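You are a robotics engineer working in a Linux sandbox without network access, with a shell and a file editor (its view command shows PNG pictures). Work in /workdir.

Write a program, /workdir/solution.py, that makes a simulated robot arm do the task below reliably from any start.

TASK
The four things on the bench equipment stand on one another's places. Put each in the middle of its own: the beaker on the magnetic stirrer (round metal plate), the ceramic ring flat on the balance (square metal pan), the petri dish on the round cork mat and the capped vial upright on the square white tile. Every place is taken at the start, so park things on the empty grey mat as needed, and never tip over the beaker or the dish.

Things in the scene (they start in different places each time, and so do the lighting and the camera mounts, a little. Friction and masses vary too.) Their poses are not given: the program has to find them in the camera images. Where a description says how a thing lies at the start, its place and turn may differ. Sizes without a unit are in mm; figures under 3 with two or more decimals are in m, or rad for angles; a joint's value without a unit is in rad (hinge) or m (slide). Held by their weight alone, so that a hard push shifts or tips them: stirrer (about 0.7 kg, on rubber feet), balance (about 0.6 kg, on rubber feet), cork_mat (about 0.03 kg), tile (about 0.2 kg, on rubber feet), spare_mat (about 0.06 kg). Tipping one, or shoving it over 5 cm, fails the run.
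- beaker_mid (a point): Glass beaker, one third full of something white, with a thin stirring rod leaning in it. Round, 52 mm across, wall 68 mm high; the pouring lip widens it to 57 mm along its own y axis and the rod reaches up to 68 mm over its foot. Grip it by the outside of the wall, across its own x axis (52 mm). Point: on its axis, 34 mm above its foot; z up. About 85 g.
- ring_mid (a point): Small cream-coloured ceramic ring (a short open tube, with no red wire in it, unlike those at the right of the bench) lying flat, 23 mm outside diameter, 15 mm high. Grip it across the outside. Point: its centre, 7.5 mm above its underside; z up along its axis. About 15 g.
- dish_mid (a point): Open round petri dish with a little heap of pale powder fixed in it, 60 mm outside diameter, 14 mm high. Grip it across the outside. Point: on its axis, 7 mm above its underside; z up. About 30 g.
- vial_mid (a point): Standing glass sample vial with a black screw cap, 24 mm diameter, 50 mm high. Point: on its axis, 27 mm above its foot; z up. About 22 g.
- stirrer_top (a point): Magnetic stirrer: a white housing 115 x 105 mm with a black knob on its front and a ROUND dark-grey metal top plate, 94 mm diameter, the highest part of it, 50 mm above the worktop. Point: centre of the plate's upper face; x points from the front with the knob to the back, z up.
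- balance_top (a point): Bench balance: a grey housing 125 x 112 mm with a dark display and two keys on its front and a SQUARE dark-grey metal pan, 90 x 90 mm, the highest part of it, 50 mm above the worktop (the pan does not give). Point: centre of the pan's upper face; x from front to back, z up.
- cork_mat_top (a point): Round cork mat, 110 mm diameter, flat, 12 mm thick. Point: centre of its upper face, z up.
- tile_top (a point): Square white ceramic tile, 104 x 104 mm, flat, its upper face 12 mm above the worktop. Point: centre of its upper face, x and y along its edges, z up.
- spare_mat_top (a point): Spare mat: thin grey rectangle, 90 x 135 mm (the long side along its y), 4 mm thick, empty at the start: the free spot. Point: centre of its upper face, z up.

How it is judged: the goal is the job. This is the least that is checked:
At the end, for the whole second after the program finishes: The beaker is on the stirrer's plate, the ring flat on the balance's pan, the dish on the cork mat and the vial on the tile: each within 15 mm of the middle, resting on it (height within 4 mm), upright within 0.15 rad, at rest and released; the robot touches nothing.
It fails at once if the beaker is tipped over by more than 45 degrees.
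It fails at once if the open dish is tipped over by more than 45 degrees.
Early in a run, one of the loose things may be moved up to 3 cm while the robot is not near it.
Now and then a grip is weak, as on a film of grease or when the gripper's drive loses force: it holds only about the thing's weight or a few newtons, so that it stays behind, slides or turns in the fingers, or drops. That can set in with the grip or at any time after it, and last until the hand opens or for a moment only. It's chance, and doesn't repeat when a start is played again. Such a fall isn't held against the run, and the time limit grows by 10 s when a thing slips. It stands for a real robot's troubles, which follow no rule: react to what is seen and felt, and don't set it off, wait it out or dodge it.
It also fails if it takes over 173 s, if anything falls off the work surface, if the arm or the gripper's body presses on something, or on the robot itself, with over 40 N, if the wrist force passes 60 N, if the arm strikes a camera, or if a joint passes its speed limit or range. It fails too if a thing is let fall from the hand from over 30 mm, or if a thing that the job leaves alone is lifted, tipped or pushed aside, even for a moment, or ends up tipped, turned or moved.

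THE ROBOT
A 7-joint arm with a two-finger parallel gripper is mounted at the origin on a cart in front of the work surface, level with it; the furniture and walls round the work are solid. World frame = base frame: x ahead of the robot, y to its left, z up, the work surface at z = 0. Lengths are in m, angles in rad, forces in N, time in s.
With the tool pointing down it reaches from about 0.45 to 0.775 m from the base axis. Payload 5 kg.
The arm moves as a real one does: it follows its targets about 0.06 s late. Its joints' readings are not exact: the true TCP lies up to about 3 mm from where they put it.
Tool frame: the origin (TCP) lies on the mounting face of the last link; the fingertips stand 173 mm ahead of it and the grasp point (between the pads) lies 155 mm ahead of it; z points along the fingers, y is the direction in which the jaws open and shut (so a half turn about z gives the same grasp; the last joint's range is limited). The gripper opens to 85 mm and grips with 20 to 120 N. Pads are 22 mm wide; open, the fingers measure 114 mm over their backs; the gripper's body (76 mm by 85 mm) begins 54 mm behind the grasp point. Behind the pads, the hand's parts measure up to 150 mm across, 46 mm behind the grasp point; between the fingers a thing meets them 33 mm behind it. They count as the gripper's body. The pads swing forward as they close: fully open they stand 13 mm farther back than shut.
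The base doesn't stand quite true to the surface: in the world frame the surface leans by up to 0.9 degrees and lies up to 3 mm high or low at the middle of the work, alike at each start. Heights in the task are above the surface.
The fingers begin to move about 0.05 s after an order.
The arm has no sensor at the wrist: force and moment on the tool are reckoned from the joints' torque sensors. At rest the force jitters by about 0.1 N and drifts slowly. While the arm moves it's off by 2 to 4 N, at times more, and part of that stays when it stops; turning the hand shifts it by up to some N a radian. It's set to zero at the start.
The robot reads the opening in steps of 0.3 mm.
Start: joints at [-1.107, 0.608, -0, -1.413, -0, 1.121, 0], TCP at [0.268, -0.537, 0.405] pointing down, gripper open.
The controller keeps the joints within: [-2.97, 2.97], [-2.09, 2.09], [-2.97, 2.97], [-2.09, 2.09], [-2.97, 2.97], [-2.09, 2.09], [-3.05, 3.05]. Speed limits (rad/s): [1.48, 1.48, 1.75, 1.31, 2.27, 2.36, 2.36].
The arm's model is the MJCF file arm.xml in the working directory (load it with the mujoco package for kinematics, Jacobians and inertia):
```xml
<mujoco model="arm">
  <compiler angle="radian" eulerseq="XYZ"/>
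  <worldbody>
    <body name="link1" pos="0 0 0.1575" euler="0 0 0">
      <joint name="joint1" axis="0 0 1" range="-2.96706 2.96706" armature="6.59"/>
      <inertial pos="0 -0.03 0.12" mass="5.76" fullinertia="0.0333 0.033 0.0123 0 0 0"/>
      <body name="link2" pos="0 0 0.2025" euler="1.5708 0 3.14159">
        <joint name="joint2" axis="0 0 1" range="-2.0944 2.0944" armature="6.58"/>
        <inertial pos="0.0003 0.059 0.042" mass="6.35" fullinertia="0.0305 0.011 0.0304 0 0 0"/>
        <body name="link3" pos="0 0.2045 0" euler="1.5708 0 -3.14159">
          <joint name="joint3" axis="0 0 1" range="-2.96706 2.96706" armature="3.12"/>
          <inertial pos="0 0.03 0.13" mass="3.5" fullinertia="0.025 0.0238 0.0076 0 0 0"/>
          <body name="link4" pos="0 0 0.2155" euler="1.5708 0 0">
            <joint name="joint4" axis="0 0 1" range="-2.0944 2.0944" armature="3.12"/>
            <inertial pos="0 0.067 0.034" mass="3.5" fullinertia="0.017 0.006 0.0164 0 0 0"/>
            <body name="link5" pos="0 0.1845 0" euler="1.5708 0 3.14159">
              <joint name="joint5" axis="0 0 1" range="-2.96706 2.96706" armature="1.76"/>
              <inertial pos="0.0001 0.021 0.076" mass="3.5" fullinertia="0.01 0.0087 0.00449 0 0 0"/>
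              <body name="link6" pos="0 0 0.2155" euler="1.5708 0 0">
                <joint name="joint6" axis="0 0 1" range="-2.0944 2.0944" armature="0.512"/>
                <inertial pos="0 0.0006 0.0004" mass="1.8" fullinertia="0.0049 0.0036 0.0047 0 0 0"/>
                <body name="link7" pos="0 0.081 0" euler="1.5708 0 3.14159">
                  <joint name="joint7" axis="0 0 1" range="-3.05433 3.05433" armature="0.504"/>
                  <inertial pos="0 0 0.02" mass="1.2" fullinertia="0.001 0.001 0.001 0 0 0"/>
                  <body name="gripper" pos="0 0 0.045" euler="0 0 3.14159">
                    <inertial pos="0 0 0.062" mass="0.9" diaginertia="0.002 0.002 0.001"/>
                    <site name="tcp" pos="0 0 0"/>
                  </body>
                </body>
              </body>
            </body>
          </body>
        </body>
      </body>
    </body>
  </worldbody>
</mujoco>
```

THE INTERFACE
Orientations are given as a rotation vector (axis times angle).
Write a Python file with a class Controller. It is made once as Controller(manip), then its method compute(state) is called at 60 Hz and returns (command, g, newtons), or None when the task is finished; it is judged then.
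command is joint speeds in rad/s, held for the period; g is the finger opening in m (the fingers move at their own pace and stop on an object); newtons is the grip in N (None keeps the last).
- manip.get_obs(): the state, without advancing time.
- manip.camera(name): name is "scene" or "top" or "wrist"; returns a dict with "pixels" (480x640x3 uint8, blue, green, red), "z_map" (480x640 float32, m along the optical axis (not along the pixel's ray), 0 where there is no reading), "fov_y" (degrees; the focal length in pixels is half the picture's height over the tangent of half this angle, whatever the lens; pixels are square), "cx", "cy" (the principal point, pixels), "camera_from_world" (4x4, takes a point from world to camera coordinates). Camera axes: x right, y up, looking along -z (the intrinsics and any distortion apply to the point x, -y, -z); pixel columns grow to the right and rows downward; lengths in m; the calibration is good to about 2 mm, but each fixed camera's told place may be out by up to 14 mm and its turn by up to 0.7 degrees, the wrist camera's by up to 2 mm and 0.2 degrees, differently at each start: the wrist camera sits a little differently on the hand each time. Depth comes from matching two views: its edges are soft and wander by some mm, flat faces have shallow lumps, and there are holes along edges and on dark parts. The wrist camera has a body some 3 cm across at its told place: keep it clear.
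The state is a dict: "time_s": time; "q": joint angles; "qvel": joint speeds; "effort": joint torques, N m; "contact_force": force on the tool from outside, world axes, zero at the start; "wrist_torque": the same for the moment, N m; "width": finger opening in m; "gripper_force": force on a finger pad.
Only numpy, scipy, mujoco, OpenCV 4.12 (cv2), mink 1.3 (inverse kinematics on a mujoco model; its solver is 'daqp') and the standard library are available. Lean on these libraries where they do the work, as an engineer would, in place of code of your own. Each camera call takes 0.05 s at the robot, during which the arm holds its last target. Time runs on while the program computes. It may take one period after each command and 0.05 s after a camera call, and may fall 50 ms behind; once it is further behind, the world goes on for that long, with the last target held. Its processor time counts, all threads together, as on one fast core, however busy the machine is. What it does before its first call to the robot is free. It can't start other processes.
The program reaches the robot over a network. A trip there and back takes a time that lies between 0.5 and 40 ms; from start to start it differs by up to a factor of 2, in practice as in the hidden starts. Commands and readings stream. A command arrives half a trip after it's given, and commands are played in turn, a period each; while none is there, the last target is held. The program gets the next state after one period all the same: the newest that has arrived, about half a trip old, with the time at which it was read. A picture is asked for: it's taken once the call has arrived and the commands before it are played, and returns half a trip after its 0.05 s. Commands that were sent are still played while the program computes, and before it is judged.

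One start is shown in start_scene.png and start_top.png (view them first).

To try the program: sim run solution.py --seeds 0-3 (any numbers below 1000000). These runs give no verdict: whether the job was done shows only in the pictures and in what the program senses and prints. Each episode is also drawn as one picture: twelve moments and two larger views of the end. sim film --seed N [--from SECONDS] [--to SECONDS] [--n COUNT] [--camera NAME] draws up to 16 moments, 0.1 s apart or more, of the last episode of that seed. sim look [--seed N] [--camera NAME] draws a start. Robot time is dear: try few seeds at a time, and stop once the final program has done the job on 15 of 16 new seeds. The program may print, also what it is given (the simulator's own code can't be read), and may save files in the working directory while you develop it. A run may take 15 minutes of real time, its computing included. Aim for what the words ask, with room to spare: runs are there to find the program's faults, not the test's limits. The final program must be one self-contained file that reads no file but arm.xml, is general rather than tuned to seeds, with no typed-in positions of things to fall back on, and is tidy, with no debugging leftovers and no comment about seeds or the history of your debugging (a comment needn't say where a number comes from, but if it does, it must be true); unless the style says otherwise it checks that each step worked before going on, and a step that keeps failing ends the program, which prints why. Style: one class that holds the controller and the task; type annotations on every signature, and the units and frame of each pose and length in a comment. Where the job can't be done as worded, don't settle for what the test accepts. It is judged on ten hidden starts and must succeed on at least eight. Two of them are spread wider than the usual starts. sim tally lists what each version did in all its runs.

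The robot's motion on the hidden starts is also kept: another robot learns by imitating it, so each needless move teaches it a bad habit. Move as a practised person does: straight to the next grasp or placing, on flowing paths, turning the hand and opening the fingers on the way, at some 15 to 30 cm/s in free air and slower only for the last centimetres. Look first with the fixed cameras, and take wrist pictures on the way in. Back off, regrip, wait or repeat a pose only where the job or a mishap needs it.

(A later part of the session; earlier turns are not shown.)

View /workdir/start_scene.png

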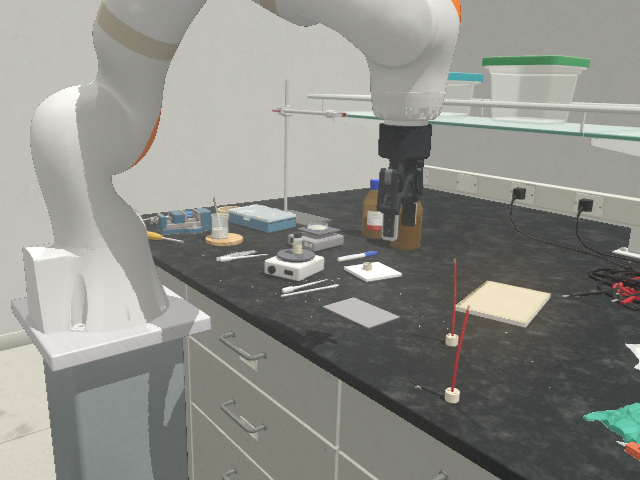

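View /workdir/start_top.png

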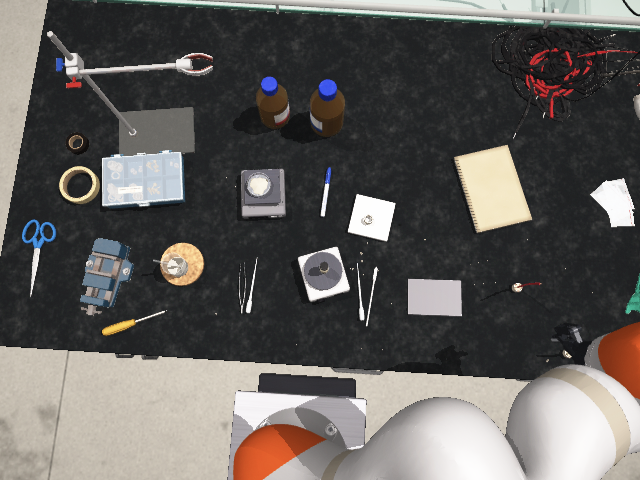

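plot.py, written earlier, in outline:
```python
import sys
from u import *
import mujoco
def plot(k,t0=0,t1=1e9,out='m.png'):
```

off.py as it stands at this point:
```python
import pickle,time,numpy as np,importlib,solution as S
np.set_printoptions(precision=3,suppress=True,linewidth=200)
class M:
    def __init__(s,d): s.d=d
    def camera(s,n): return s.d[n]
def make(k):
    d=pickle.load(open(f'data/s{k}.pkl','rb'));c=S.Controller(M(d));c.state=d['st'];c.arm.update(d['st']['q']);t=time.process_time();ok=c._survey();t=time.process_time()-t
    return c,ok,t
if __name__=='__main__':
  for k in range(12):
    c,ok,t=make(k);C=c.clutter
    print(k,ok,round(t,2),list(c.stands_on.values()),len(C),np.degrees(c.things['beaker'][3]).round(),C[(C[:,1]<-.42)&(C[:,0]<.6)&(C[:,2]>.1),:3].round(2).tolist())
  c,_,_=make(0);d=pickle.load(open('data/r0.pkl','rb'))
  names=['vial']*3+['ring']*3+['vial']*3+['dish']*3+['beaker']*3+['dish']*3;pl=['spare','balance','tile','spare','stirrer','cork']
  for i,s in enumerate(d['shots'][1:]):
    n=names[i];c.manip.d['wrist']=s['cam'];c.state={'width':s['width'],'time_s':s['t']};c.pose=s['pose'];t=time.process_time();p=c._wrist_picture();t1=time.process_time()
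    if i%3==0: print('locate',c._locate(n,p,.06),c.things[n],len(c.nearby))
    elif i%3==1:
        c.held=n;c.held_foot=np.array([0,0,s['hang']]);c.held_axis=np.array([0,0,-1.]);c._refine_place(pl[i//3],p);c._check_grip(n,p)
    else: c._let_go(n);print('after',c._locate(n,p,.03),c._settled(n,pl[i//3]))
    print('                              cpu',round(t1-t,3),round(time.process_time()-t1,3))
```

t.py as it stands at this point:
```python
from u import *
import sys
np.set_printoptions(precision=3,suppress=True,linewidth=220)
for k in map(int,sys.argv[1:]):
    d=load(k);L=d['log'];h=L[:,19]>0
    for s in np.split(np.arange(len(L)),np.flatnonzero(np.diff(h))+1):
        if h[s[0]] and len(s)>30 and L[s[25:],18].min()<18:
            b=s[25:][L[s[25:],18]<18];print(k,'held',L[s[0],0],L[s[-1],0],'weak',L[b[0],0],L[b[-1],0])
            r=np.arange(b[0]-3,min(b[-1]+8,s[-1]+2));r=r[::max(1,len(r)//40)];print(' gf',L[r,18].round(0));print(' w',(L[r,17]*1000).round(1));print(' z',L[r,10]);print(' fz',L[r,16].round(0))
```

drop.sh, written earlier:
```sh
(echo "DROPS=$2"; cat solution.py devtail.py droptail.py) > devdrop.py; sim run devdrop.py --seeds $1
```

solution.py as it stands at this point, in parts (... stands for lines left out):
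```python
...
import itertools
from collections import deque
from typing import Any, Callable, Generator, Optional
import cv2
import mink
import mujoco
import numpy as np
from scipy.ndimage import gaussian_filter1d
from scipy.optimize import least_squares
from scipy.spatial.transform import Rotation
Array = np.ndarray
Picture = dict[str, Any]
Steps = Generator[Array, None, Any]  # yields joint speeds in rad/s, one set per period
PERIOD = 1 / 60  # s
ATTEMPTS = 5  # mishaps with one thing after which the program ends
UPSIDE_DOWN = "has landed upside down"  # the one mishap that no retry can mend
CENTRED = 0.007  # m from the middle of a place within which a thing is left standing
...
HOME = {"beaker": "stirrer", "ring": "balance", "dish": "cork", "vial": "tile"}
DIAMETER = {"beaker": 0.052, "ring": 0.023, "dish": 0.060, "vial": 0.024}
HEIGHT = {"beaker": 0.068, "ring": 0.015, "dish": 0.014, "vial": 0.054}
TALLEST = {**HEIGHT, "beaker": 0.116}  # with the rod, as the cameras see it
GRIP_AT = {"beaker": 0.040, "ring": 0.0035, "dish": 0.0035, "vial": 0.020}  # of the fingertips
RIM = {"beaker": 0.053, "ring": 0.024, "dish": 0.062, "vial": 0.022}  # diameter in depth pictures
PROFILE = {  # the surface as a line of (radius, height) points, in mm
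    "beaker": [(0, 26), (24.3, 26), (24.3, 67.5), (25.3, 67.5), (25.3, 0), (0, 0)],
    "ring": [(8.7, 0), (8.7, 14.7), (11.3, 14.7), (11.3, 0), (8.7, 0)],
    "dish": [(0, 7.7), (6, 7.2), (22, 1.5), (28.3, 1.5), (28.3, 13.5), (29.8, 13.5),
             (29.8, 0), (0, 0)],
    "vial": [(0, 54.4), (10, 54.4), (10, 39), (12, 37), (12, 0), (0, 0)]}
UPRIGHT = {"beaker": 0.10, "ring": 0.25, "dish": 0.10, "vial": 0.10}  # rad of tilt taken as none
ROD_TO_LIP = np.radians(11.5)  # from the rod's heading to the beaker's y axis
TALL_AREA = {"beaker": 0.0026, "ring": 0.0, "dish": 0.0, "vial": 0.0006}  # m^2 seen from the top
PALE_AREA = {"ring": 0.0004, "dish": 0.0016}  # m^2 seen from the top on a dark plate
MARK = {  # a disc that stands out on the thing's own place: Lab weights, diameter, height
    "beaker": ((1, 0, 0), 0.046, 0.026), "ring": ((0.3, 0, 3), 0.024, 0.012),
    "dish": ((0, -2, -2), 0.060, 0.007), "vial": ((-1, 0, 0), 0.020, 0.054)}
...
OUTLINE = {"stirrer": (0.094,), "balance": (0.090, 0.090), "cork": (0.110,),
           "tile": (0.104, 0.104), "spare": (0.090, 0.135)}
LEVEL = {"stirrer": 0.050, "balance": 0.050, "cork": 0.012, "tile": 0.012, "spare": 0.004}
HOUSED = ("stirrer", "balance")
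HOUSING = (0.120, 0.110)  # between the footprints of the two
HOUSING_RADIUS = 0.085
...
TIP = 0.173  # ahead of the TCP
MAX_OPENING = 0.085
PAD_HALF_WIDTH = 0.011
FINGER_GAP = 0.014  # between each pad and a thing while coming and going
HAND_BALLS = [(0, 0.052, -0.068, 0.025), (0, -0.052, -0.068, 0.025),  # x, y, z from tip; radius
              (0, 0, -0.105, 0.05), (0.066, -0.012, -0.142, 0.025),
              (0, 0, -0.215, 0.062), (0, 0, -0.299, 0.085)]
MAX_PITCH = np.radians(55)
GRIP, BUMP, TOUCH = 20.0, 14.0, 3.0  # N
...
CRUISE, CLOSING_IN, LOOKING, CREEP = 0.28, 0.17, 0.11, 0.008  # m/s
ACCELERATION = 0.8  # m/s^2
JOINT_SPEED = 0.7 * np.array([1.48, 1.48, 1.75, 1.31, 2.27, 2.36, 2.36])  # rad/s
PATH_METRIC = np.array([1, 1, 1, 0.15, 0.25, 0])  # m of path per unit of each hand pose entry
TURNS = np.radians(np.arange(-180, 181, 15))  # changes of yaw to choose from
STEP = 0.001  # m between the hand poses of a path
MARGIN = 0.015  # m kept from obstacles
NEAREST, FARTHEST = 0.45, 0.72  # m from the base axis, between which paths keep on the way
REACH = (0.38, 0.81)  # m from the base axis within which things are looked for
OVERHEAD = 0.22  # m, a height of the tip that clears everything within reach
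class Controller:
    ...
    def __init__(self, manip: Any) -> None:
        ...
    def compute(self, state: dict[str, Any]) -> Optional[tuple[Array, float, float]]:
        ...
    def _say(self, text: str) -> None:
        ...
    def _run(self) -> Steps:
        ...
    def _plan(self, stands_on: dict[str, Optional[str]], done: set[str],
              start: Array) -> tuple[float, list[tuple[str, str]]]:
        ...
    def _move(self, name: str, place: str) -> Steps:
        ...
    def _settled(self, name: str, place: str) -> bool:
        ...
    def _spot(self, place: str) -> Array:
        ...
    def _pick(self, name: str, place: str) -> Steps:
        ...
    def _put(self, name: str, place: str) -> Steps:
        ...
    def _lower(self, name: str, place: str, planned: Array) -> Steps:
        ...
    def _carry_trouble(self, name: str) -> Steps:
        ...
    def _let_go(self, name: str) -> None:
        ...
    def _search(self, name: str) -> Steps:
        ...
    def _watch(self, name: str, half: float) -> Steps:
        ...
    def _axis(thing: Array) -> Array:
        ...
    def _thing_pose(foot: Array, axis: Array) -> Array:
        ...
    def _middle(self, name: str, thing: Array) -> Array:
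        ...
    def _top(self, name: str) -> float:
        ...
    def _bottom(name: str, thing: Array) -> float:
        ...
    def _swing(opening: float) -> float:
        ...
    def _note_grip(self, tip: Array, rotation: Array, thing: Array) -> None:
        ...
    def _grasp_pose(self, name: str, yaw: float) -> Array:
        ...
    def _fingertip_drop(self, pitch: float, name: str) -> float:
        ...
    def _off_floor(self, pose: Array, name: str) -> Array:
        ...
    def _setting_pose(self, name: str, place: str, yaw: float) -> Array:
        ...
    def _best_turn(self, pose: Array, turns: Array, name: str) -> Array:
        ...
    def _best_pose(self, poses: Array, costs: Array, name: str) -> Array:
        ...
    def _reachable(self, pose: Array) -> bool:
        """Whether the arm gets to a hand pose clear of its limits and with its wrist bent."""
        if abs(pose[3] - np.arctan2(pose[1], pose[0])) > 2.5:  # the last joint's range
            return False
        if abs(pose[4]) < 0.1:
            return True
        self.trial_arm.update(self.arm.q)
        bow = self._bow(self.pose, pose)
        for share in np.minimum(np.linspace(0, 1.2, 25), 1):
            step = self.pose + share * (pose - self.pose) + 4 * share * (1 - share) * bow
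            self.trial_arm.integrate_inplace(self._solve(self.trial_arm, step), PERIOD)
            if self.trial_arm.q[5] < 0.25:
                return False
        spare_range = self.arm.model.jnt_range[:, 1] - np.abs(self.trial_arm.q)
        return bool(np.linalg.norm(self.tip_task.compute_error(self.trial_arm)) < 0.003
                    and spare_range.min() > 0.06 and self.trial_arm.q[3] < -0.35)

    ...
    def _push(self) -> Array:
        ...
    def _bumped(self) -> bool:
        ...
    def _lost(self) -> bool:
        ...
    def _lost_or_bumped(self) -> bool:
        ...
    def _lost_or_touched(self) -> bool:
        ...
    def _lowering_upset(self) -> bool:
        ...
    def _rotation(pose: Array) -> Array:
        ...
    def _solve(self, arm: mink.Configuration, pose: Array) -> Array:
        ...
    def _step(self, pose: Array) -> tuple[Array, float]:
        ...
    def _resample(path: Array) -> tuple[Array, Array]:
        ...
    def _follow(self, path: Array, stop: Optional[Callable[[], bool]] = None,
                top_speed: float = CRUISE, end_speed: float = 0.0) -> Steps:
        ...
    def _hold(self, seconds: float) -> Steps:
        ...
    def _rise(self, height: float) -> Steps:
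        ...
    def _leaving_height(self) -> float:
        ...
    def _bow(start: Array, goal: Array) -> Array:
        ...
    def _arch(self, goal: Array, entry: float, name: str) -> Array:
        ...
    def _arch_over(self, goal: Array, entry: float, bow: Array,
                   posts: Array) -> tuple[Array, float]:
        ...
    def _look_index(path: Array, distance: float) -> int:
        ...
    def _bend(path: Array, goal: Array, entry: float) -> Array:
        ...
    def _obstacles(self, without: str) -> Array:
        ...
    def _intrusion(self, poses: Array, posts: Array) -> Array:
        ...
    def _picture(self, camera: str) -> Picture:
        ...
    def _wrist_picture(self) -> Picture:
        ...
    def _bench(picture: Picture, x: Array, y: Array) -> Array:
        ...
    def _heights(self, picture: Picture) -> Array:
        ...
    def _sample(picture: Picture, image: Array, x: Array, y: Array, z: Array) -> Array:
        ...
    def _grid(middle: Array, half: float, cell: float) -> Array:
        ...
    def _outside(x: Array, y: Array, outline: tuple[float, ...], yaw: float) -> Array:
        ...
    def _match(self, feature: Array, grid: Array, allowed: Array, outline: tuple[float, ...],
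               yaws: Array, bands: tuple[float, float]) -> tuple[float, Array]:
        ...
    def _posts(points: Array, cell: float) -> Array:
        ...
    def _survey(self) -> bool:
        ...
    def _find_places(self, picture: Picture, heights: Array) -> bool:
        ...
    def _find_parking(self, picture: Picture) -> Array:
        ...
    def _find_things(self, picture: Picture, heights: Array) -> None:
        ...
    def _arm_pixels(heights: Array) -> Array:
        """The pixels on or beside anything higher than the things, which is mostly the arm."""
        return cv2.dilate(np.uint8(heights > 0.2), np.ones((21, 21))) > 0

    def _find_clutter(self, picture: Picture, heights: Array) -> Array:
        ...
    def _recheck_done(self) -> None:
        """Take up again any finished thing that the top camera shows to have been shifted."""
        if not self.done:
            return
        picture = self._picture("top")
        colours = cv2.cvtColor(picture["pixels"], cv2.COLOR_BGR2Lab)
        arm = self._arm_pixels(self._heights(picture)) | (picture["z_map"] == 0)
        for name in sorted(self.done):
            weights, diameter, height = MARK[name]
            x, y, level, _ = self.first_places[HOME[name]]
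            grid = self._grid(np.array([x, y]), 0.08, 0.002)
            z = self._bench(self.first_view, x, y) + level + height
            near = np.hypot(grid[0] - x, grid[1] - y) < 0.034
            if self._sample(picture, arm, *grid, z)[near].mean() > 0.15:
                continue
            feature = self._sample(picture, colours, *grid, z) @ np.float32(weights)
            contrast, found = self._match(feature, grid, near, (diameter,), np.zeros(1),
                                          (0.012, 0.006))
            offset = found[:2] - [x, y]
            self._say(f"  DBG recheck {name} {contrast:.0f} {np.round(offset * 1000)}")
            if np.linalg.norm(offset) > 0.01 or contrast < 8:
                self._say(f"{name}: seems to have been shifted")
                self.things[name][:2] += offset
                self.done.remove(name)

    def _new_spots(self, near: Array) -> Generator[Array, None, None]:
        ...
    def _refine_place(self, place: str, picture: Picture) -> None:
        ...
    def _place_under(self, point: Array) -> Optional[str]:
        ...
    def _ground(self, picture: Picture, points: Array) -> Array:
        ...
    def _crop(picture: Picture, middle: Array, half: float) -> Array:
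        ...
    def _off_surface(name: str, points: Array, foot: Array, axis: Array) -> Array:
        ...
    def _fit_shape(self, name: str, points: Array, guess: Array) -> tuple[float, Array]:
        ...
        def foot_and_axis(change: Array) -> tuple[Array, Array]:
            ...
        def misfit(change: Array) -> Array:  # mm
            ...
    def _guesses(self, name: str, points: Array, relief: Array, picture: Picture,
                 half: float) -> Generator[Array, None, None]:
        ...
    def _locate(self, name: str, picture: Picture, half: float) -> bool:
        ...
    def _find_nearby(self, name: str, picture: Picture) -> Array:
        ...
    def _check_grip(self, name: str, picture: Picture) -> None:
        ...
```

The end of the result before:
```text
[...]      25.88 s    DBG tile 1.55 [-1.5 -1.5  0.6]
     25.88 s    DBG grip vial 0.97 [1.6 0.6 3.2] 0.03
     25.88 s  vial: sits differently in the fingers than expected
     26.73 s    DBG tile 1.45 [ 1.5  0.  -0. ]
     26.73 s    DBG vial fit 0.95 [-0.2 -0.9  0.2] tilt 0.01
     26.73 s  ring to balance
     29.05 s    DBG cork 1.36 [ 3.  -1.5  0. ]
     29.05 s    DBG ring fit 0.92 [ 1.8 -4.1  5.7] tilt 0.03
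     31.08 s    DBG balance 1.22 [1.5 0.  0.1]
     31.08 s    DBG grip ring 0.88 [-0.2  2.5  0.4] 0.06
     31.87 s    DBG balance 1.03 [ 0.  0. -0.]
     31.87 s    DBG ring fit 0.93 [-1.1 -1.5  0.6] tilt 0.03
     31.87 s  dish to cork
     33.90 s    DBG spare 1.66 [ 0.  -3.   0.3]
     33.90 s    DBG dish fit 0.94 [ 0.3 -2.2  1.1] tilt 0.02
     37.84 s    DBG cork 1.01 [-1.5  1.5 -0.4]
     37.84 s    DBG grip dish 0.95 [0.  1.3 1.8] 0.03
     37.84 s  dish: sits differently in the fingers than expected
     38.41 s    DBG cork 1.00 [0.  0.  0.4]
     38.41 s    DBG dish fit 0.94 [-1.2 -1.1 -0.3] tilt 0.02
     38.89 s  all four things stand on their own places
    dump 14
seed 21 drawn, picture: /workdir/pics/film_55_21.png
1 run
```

```bash
cd /workdir; sim film --seed 21 --from 14.8 --to 28 --n 16; python -c "
from plot import *
plot(14,13,30)"
```

View /workdir/m.png

View /workdir/pics/part_1_21.png

```text
picture: /workdir/pics/part_1_21.png
```

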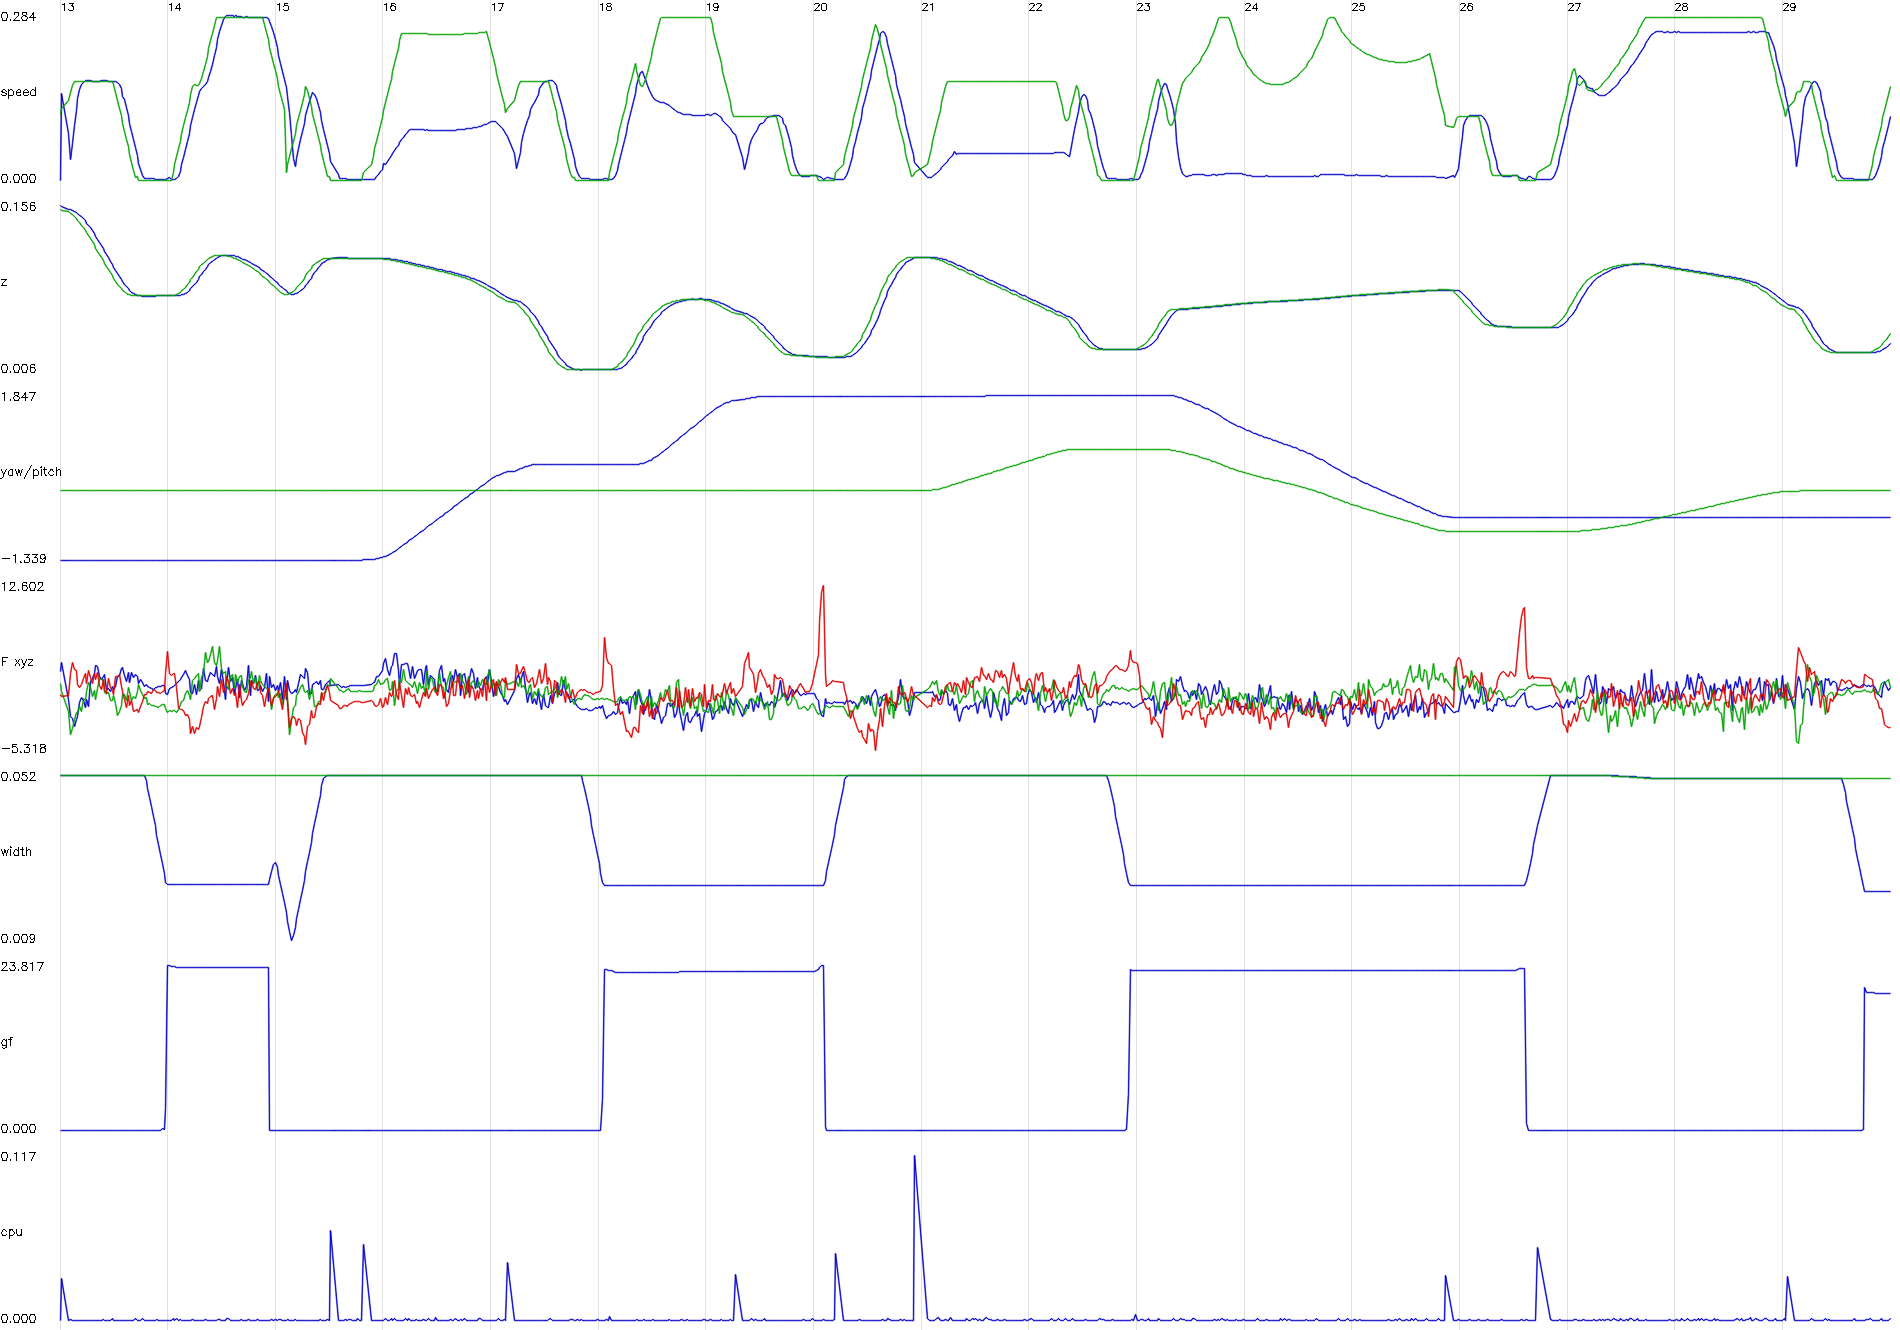

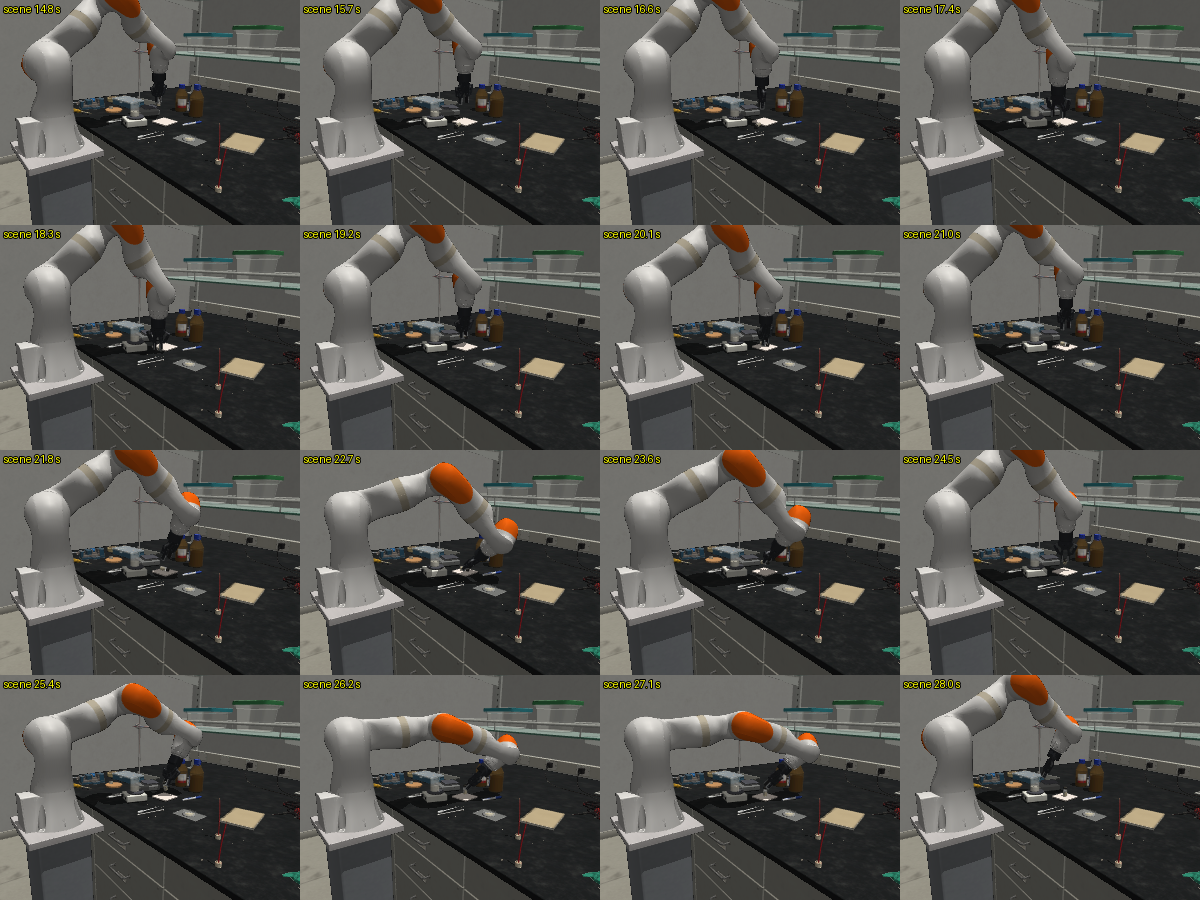

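```bash
cd /workdir; sed -i 's/np.uint8(heights > 0.2), np.ones/np.uint8(heights > OVERHEAD), np.ones/; s/self.trial_arm.q\[3\] < -0.35/self.trial_arm.q[3] < -0.8/' solution.py
cat > t.py <<'E'
from off import *
for k in range(36):
    c,ok,t=make(k);C=c.clutter;B=C[(C[:,0]>.75)&(abs(C[:,1]-.06)<.16)&(C[:,2]>.15)]
    R=np.hypot(C[:,0],C[:,1]);odd=C[(R<.76)&(abs(C[:,1])<.44)&(C[:,0]<.6)]
    print(k,ok,(B[:,1]>.06).sum(),(B[:,1]<.06).sum(),B[:,2].max().round(3),odd[:,:3].round(2).tolist()[:6],len(odd))
E
python t.py; sh drop.sh 6 "dict(vial=(0.85,95))" | grep -v "DBG recheck"|grep -v template | head -32;  sh drop.sh 5 "dict(beaker=(1.0,5),ring=(0.6,5),vial=(0.55,4))" | grep -v "DBG recheck"|grep -v template
```

```text
0 True 10 11 0.197 [[0.23, -0.31, 0.02], [0.25, -0.34, 0.05], [0.25, -0.32, 0.03], [0.25, -0.35, 0.07], [0.27, -0.19, 0.06], [0.27, -0.16, 0.03]] 48
1 True 8 12 0.195 [[0.24, -0.32, 0.03], [0.23, -0.3, 0.02], [0.25, -0.32, 0.03], [0.26, -0.13, 0.03], [0.29, -0.37, 0.04], [0.28, -0.36, 0.04]] 40
2 True 8 11 0.198 [[0.21, -0.37, 0.08], [0.21, -0.37, 0.08], [0.26, -0.33, 0.02], [0.27, -0.16, 0.03], [0.26, -0.15, 0.03], [0.28, -0.39, 0.09]] 49
3 True 9 10 0.199 [[0.24, -0.32, 0.03], [0.26, -0.13, 0.03], [0.28, -0.38, 0.04], [0.28, -0.35, 0.04], [0.28, -0.34, 0.04], [0.28, -0.18, 0.04]] 42
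4 True 10 10 0.199 [[0.29, 0.44, 0.02], [0.59, 0.43, 0.04], [0.59, 0.44, 0.04], [0.6, 0.43, 0.05], [0.23, -0.32, 0.03], [0.27, -0.33, 0.02]] 57
5 True 8 12 0.195 [[0.27, -0.34, 0.03], [0.27, -0.18, 0.04], [0.27, -0.15, 0.04], [0.27, -0.14, 0.03], [0.28, -0.38, 0.08], [0.28, -0.35, 0.03]] 34
6 True 9 10 0.199 [[0.29, 0.43, 0.02], [0.59, 0.41, 0.03], [0.59, 0.43, 0.03], [0.59, 0.43, 0.04], [0.27, -0.17, 0.04], [0.26, -0.14, 0.02]] 33
7 True 8 12 0.2 [[0.22, -0.3, 0.02], [0.24, -0.32, 0.04], [0.26, -0.32, 0.02], [0.26, -0.13, 0.03], [0.26, -0.13, 0.02], [0.29, -0.38, 0.03]] 37
8 True 10 14 0.196 [[0.3, 0.43, 0.02], [0.29, 0.44, 0.02], [0.24, -0.32, 0.04], [0.25, -0.32, 0.02], [0.26, -0.13, 0.02], [0.29, -0.37, 0.04]] 44
9 True 9 9 0.198 [[0.26, -0.16, 0.04], [0.25, -0.15, 0.03], [0.27, -0.23, 0.09], [0.28, -0.19, 0.04], [0.27, -0.15, 0.02], [0.32, -0.26, 0.09]] 31
10 True 9 10 0.2 [[0.23, -0.31, 0.03], [0.25, -0.33, 0.04], [0.27, -0.17, 0.05], [0.27, -0.16, 0.03], [0.26, -0.15, 0.04], [0.29, -0.37, 0.04]] 43
11 True 8 10 0.195 [[0.59, 0.41, 0.04], [0.59, 0.41, 0.05], [0.58, 0.43, 0.05], [0.59, 0.41, 0.05], [0.59, 0.43, 0.05], [0.26, -0.15, 0.03]] 28
12 True 9 13 0.196 [[0.22, -0.31, 0.03], [0.23, -0.32, 0.02], [0.26, -0.14, 0.03], [0.28, -0.18, 0.04], [0.28, -0.17, 0.03], [0.32, -0.22, 0.04]] 22
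13 True 8 17 0.198 [[0.2, -0.36, 0.07], [0.23, -0.43, 0.15], [0.25, -0.34, 0.04], [0.26, -0.16, 0.03], [0.28, -0.26, 0.11], [0.27, -0.22, 0.08]] 48
14 True 8 13 0.199 [[0.24, -0.33, 0.04], [0.24, -0.32, 0.02], [0.25, -0.33, 0.03], [0.25, -0.32, 0.03], [0.26, -0.14, 0.02], [0.27, -0.33, 0.03]] 34
15 True 7 11 0.197 [[0.23, -0.31, 0.03], [0.27, -0.33, 0.04], [0.29, -0.38, 0.08], [0.29, -0.36, 0.05], [0.28, -0.35, 0.05], [0.28, -0.33, 0.03]] 40
16 True 6 12 0.197 [[0.59, 0.41, 0.04], [0.59, 0.43, 0.04], [0.22, -0.3, 0.02], [0.25, -0.32, 0.04], [0.26, -0.32, 0.03], [0.26, -0.14, 0.03]] 47
17 True 6 13 0.197 [[0.59, 0.43, 0.04], [0.59, 0.44, 0.04], [0.6, 0.39, 0.04], [0.6, 0.4, 0.04], [0.6, 0.43, 0.04], [0.25, -0.33, 0.03]] 45
18 True 8 13 0.197 [[0.23, -0.32, 0.04], [0.22, -0.31, 0.03], [0.23, -0.34, 0.07], [0.23, -0.31, 0.03], [0.23, -0.31, 0.03], [0.26, -0.32, 0.02]] 41
19 True 9 13 0.197 [[0.23, -0.32, 0.04], [0.27, -0.33, 0.03], [0.26, -0.15, 0.04], [0.27, -0.14, 0.02], [0.3, -0.43, 0.08], [0.3, -0.18, 0.03]] 26
20 True 8 10 0.199 [[0.59, 0.41, 0.04], [0.59, 0.41, 0.04], [0.59, 0.43, 0.04], [0.6, 0.42, 0.05], [0.24, -0.33, 0.04], [0.25, -0.34, 0.04]] 39
21 True 7 12 0.199 [[0.27, -0.34, 0.04], [0.27, -0.15, 0.03], [0.28, -0.37, 0.04], [0.28, -0.35, 0.04], [0.28, -0.34, 0.03], [0.29, -0.18, 0.03]] 38
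22 True 6 9 0.197 [[0.29, 0.44, 0.02], [0.22, -0.31, 0.03], [0.22, -0.31, 0.02], [0.25, -0.13, 0.02], [0.29, -0.39, 0.04], [0.29, -0.39, 0.03]] 29
23 True 8 13 0.196 [[0.3, 0.43, 0.02], [0.3, 0.43, 0.02], [0.24, -0.32, 0.04], [0.27, -0.15, 0.03], [0.26, -0.14, 0.02], [0.29, -0.38, 0.04]] 34
24 True 9 12 0.198 [[0.59, 0.43, 0.04], [0.25, -0.32, 0.02], [0.28, -0.2, 0.06], [0.27, -0.19, 0.05], [0.27, -0.16, 0.03], [0.28, -0.13, 0.03]] 25
25 True 9 11 0.195 [[0.59, 0.43, 0.04], [0.6, 0.38, 0.05], [0.6, 0.4, 0.05], [0.6, 0.43, 0.04], [0.23, -0.31, 0.02], [0.27, -0.37, 0.1]] 34
26 True 8 11 0.197 [[0.59, 0.43, 0.04], [0.23, -0.32, 0.04], [0.23, -0.31, 0.03], [0.24, -0.31, 0.03], [0.25, -0.33, 0.04], [0.27, -0.21, 0.08]] 45
27 True 7 10 0.198 [[0.25, -0.33, 0.03], [0.24, -0.32, 0.02], [0.27, -0.35, 0.04], [0.26, -0.16, 0.03], [0.26, -0.15, 0.04], [0.31, -0.24, 0.06]] 46
28 True 8 10 0.196 [[0.27, -0.15, 0.03], [0.28, -0.24, 0.09], [0.28, -0.22, 0.07], [0.28, -0.18, 0.04], [0.28, -0.16, 0.02], [0.3, -0.22, 0.06]] 29
29 True 10 10 0.195 [[0.59, 0.43, 0.04], [0.27, -0.16, 0.04], [0.26, -0.14, 0.02], [0.28, -0.36, 0.04], [0.27, -0.34, 0.04], [0.27, -0.33, 0.02]] 27
30 True 10 12 0.197 [[0.59, 0.41, 0.04], [0.59, 0.43, 0.04], [0.59, 0.43, 0.04], [0.24, -0.33, 0.04], [0.25, -0.35, 0.06], [0.26, -0.16, 0.04]] 30
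31 True 8 11 0.197 [[0.23, -0.32, 0.02], [0.24, -0.34, 0.04], [0.23, -0.32, 0.02], [0.26, -0.2, 0.06], [0.27, -0.18, 0.04], [0.26, -0.17, 0.04]] 30
32 True 9 10 0.197 [[0.21, -0.41, 0.12], [0.21, -0.37, 0.08], [0.22, -0.43, 0.15], [0.23, -0.32, 0.03], [0.25, -0.33, 0.04], [0.25, -0.36, 0.08]] 48
33 True 8 11 0.199 [[0.24, -0.34, 0.04], [0.27, -0.35, 0.04], [0.27, -0.17, 0.03], [0.26, -0.15, 0.03], [0.26, -0.15, 0.02], [0.27, -0.13, 0.03]] 30
34 True 8 10 0.195 [[0.23, -0.31, 0.02], [0.26, -0.33, 0.03], [0.27, -0.18, 0.06], [0.26, -0.15, 0.04], [0.26, -0.14, 0.03], [0.26, -0.12, 0.02]] 27
35 True 8 11 0.197 [[0.59, 0.43, 0.03], [0.59, 0.43, 0.04], [0.23, -0.33, 0.04], [0.25, -0.33, 0.04], [0.25, -0.32, 0.02], [0.26, -0.34, 0.04]] 46
seed 6: stopped at 11.82 s: the arm or the gripper's body pressed on something with over 40 N (gripper body on vice_c21) (11.82 s, 0.24 s of it while the program computed)
  peaks (forces smoothed over 0.04 s; joint_speed as a share of its limit): {'wrist_N': 63.05, 'joint_speed': 0.56}
  printed:
      0.00 s  vial to spare
      1.20 s    DBG stirrer 1.52 [-6.   3.   0.4]
      1.20 s    DBG vial fit 0.90 [2.6 0.4 1.8] tilt 0.02
      2.97 s  INJECT vial at [ 0.406 -0.289  0.126 -1.107  0.     0.052]
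      4.70 s  vial: slipped from the fingers
      6.10 s    DBG vial fit 0.30 [134.2 201.8 -62. ] tilt 0.05
      6.10 s    DBG vial fit 0.75 [-43.3 155.9 -59.3] tilt 1.47
      6.40 s    DBG vial fit 0.29 [173.6  45.6  -5.7] tilt 0.03
      6.40 s    DBG vial fit 0.73 [-0.5 -0.4 -2.6] tilt 1.47
      7.66 s    DBG vial fit 0.81 [ 0.9 10.   0.5] tilt 1.49
      9.53 s  vial: slipped from the fingers
     10.16 s    DBG vial fit 0.21 [ 59.7  55.9 -34.5] tilt 0.49
     10.16 s    DBG vial fit 0.82 [ -3.4   5.6 -33.4] tilt 1.51
     10.46 s    DBG vial fit 0.28 [74.1 52.4 -0.6] tilt 0.67
     10.46 s    DBG vial fit 0.82 [ 0.1  0.5 -3.9] tilt 1.52
     10.70 s    DBG vial fit 0.84 [-0.2  0.  -3.9] tilt 1.52
     11.80 s  vial: bumped while reaching round it
seed 6 drawn, picture: /workdir/pics/film_56_6.png
1 run
seed 5: stopped at 50.96 s: the force at the wrist passed 60 N (50.96 s, 0.31 s of it while the program computed)
  peaks (forces smoothed over 0.04 s; joint_speed as a share of its limit): {'wrist_N': 68.87, 'joint_speed': 0.74}
  printed:
      0.00 s  dish to spare
      1.77 s    DBG stirrer 1.40 [ 1.5 -4.5  0.7]
      1.77 s    DBG dish fit 0.96 [-1.6 -0.2  1. ] tilt 0.03
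      4.48 s    DBG spare 1.03 [-1.5  3.  -0.1]
      4.48 s    DBG grip dish 0.96 [0.2 2.4 0.2] 0.02
      5.15 s    DBG spare 0.83 [0.  0.  0.1]
      5.15 s    DBG dish fit 0.94 [-1.9 -1.4  0.4] tilt 0.01
      5.15 s  beaker to stirrer
      6.78 s    DBG cork 1.26 [-4.5  1.5 -0.2]
      6.78 s    DBG beaker fit 0.79 [-4.3 -3.2  4.9] tilt 0.02
      9.40 s  INJECT beaker at [ 0.544  0.145  0.112  0.731 -0.     0.08 ]
      9.63 s  beaker: slipped from the fingers
     10.10 s    DBG beaker fit 0.92 [ 34.7 -34.9 -55. ] tilt 1.52
     10.40 s    DBG beaker fit 0.92 [ 0.5 -0.3 -3.2] tilt 1.53
     11.78 s    DBG beaker fit 0.87 [-0.8  1.  -4.2] tilt 1.52
     15.47 s    DBG stirrer 1.45 [6.  0.  2.1]
     15.47 s    DBG grip beaker 0.95 [0.1 0.9 3.9] 0.05
     15.47 s  beaker: sits differently in the fingers than expected
     16.09 s    DBG stirrer 1.16 [ 1.5  1.5 -0.1]
     16.09 s    DBG beaker fit 0.93 [-1.  -1.5 -1.8] tilt 0.03
     16.09 s  dish to cork
     18.11 s    DBG spare 1.84 [3.  0.  0.2]
     18.11 s    DBG dish fit 0.91 [ 2.9 -0.8  0.7] tilt 0.02
     20.62 s    DBG cork 1.03 [3.  3.  0.1]
     20.62 s    DBG grip dish 0.95 [ 1.1  2.2 -0. ] 0.01
     21.22 s    DBG cork 0.88 [0.  0.  0.3]
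     21.22 s    DBG dish fit 0.93 [ 2.6 -0.5 -0.3] tilt 0.01
     21.22 s  ring to spare
     22.35 s    DBG tile 1.39 [1.5 4.5 0.3]
     22.35 s    DBG ring fit 0.88 [2.7 5.4 2.8] tilt 0.03
     23.82 s  INJECT ring at [0.578 0.093 0.065 1.023 0.    0.051]
     24.05 s  ring: slipped from the fingers
     24.45 s    DBG spare 0.78 [1.5 0.  0.2]
     24.45 s    DBG ring fit 0.86 [-20.5  50.9 -46.3] tilt 1.28
     24.45 s    DBG ring fit 0.89 [-20.5  50.8 -45. ] tilt 1.57
     24.76 s    DBG ring fit 0.89 [-9.  14.5 -1. ] tilt 1.49
     24.76 s    DBG ring fit 0.89 [-9.6 14.4 -0.4] tilt 1.56
     25.06 s    DBG ring fit 0.84 [-4.5  6.6 -1.3] tilt 1.31
     25.06 s    DBG ring fit 0.88 [-4.7  6.7 -0.3] tilt 1.59
     25.36 s    DBG ring fit 0.88 [ 8.1 14.5 -0.6] tilt 1.51
     25.36 s    DBG ring fit 0.89 [ 7.9 14.2 -0.1] tilt 1.59
     25.66 s    DBG ring fit 0.85 [10.1 11.4 -1.4] tilt 1.27
     25.66 s    DBG ring fit 0.88 [-1.8  3.1 -0.3] tilt 1.57
     25.96 s    DBG ring fit 0.82 [11.8  7.5 -1.5] tilt 1.25
     25.96 s    DBG ring fit 0.88 [12.2  8.  -0.4] tilt 1.56
     26.47 s    DBG ring fit 0.88 [ 0.9 -0.5 -0.9] tilt 1.48
     26.47 s    DBG ring fit 0.88 [ 0.7 -0.5 -0.5] tilt 1.54
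     29.10 s    DBG spare 1.35 [-3.   3.  -0.2]
     29.10 s    DBG grip ring 0.93 [1.8 1.9 0.5] 0.01
     29.90 s    DBG spare 1.22 [0. 0. 0.]
     29.90 s    DBG ring fit 0.85 [-0.1  2.3 -0.2] tilt 1.33
     29.90 s    DBG ring fit 0.89 [11.7 -6.7 -0.4] tilt 1.52
     29.90 s  ring: not yet upright in the middle
     30.47 s    DBG spare 1.54 [ 0.   0.  -0.1]
     30.47 s    DBG ring fit 0.57 [-6.7  4.6 -6.5] tilt 0.42
     30.47 s    DBG ring fit 0.88 [-11.5   8.4  -0.3] tilt 1.61
     30.47 s    DBG spare 1.55 [0. 0. 0.]
     30.47 s    DBG ring fit 0.83 [-12.2   9.5  -0.7] tilt 1.35
     30.47 s    DBG ring fit 0.87 [-11.9   9.1  -0.1] tilt 1.63
     34.66 s    DBG spare 1.16 [-1.5 -3.  -0.2]
     34.66 s    DBG grip ring 0.91 [-2.   1.9  0.6] 0.01
     35.36 s    DBG spare 0.97 [ 0.  0. -0.]
     35.36 s    DBG ring fit 0.88 [-2.3  0.7 -0.7] tilt 1.33
     35.36 s    DBG ring fit 0.89 [-2.6  1.  -0. ] tilt 1.58
     35.36 s  ring: not yet upright in the middle
     35.94 s    DBG spare 1.49 [0.  0.  0.1]
     35.94 s    DBG ring fit 0.88 [  6.7 -14.2  -0.5] tilt 1.49
     35.94 s    DBG ring fit 0.87 [  6.7 -13.8  -0.2] tilt 1.61
     35.94 s    DBG spare 1.44 [0. 0. 0.]
     35.94 s    DBG ring fit 0.88 [-0.   0.5 -0.7] tilt 1.44
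     35.94 s    DBG ring fit 0.89 [ 0.1  0.7 -0.3] tilt 1.60
     38.53 s    DBG spare 1.29 [ 1.5  0.  -0.2]
     38.53 s    DBG grip ring 0.88 [ 0.3 -0.3 -0.8] 0.01
     39.32 s    DBG spare 1.06 [ 0.   0.  -0.1]
     39.32 s    DBG ring fit 0.87 [15.  -5.6 -0.7] tilt 1.47
     39.32 s    DBG ring fit 0.88 [14.8 -5.5 -0.1] tilt 1.57
     39.32 s  ring: not yet upright in the middle
     39.90 s    DBG spare 1.37 [ 0.  -1.5  0.2]
     39.90 s    DBG ring fit 0.60 [ 8.  -1.6 -5.7] tilt 0.48
     39.90 s    DBG ring fit 0.88 [13.7 -5.  -0.1] tilt 1.60
     39.90 s    DBG spare 1.37 [ 0.  0. -0.]
     39.90 s    DBG ring fit 0.86 [15.  -3.9 -1.2] tilt 1.38
     39.90 s    DBG ring fit 0.87 [14.4 -3.8 -0.4] tilt 1.58
     44.37 s    DBG spare 1.07 [0.  1.5 1.3]
     44.37 s    DBG grip ring 0.85 [-0.1  1.4  0.1] 0.08
     45.38 s    DBG spare 1.05 [0.  1.5 0.5]
     45.38 s    DBG ring fit 0.94 [-2.  -1.1  0.2] tilt 0.02
     45.38 s  vial to tile
     46.81 s    DBG balance 1.44 [6.  1.5 0.3]
     46.81 s    DBG vial fit 0.93 [-2.7  2.7  0.1] tilt 0.03
     48.56 s  INJECT vial at [ 0.66  -0.109  0.111 -1.05   0.     0.052]
     48.79 s  vial: slipped from the fingers
     49.19 s    DBG vial fit 0.90 [ 15.1  40.5 -76.3] tilt 1.60
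     49.50 s    DBG vial fit 0.69 [  50.5 -133.9   10.9] tilt 1.55
     49.80 s    DBG vial fit 0.67 [ 0.1 -0.9 -0.1] tilt 1.55
     50.43 s    DBG balance 1.44 [ 1.5 -1.5  0.1]
     50.43 s    DBG vial fit 0.63 [ 0.3 -1.5 -0.5] tilt 1.56
     50.95 s  vial: bumped while reaching round it
seed 5 drawn, picture: /workdir/pics/film_57_5.png
1 run
```

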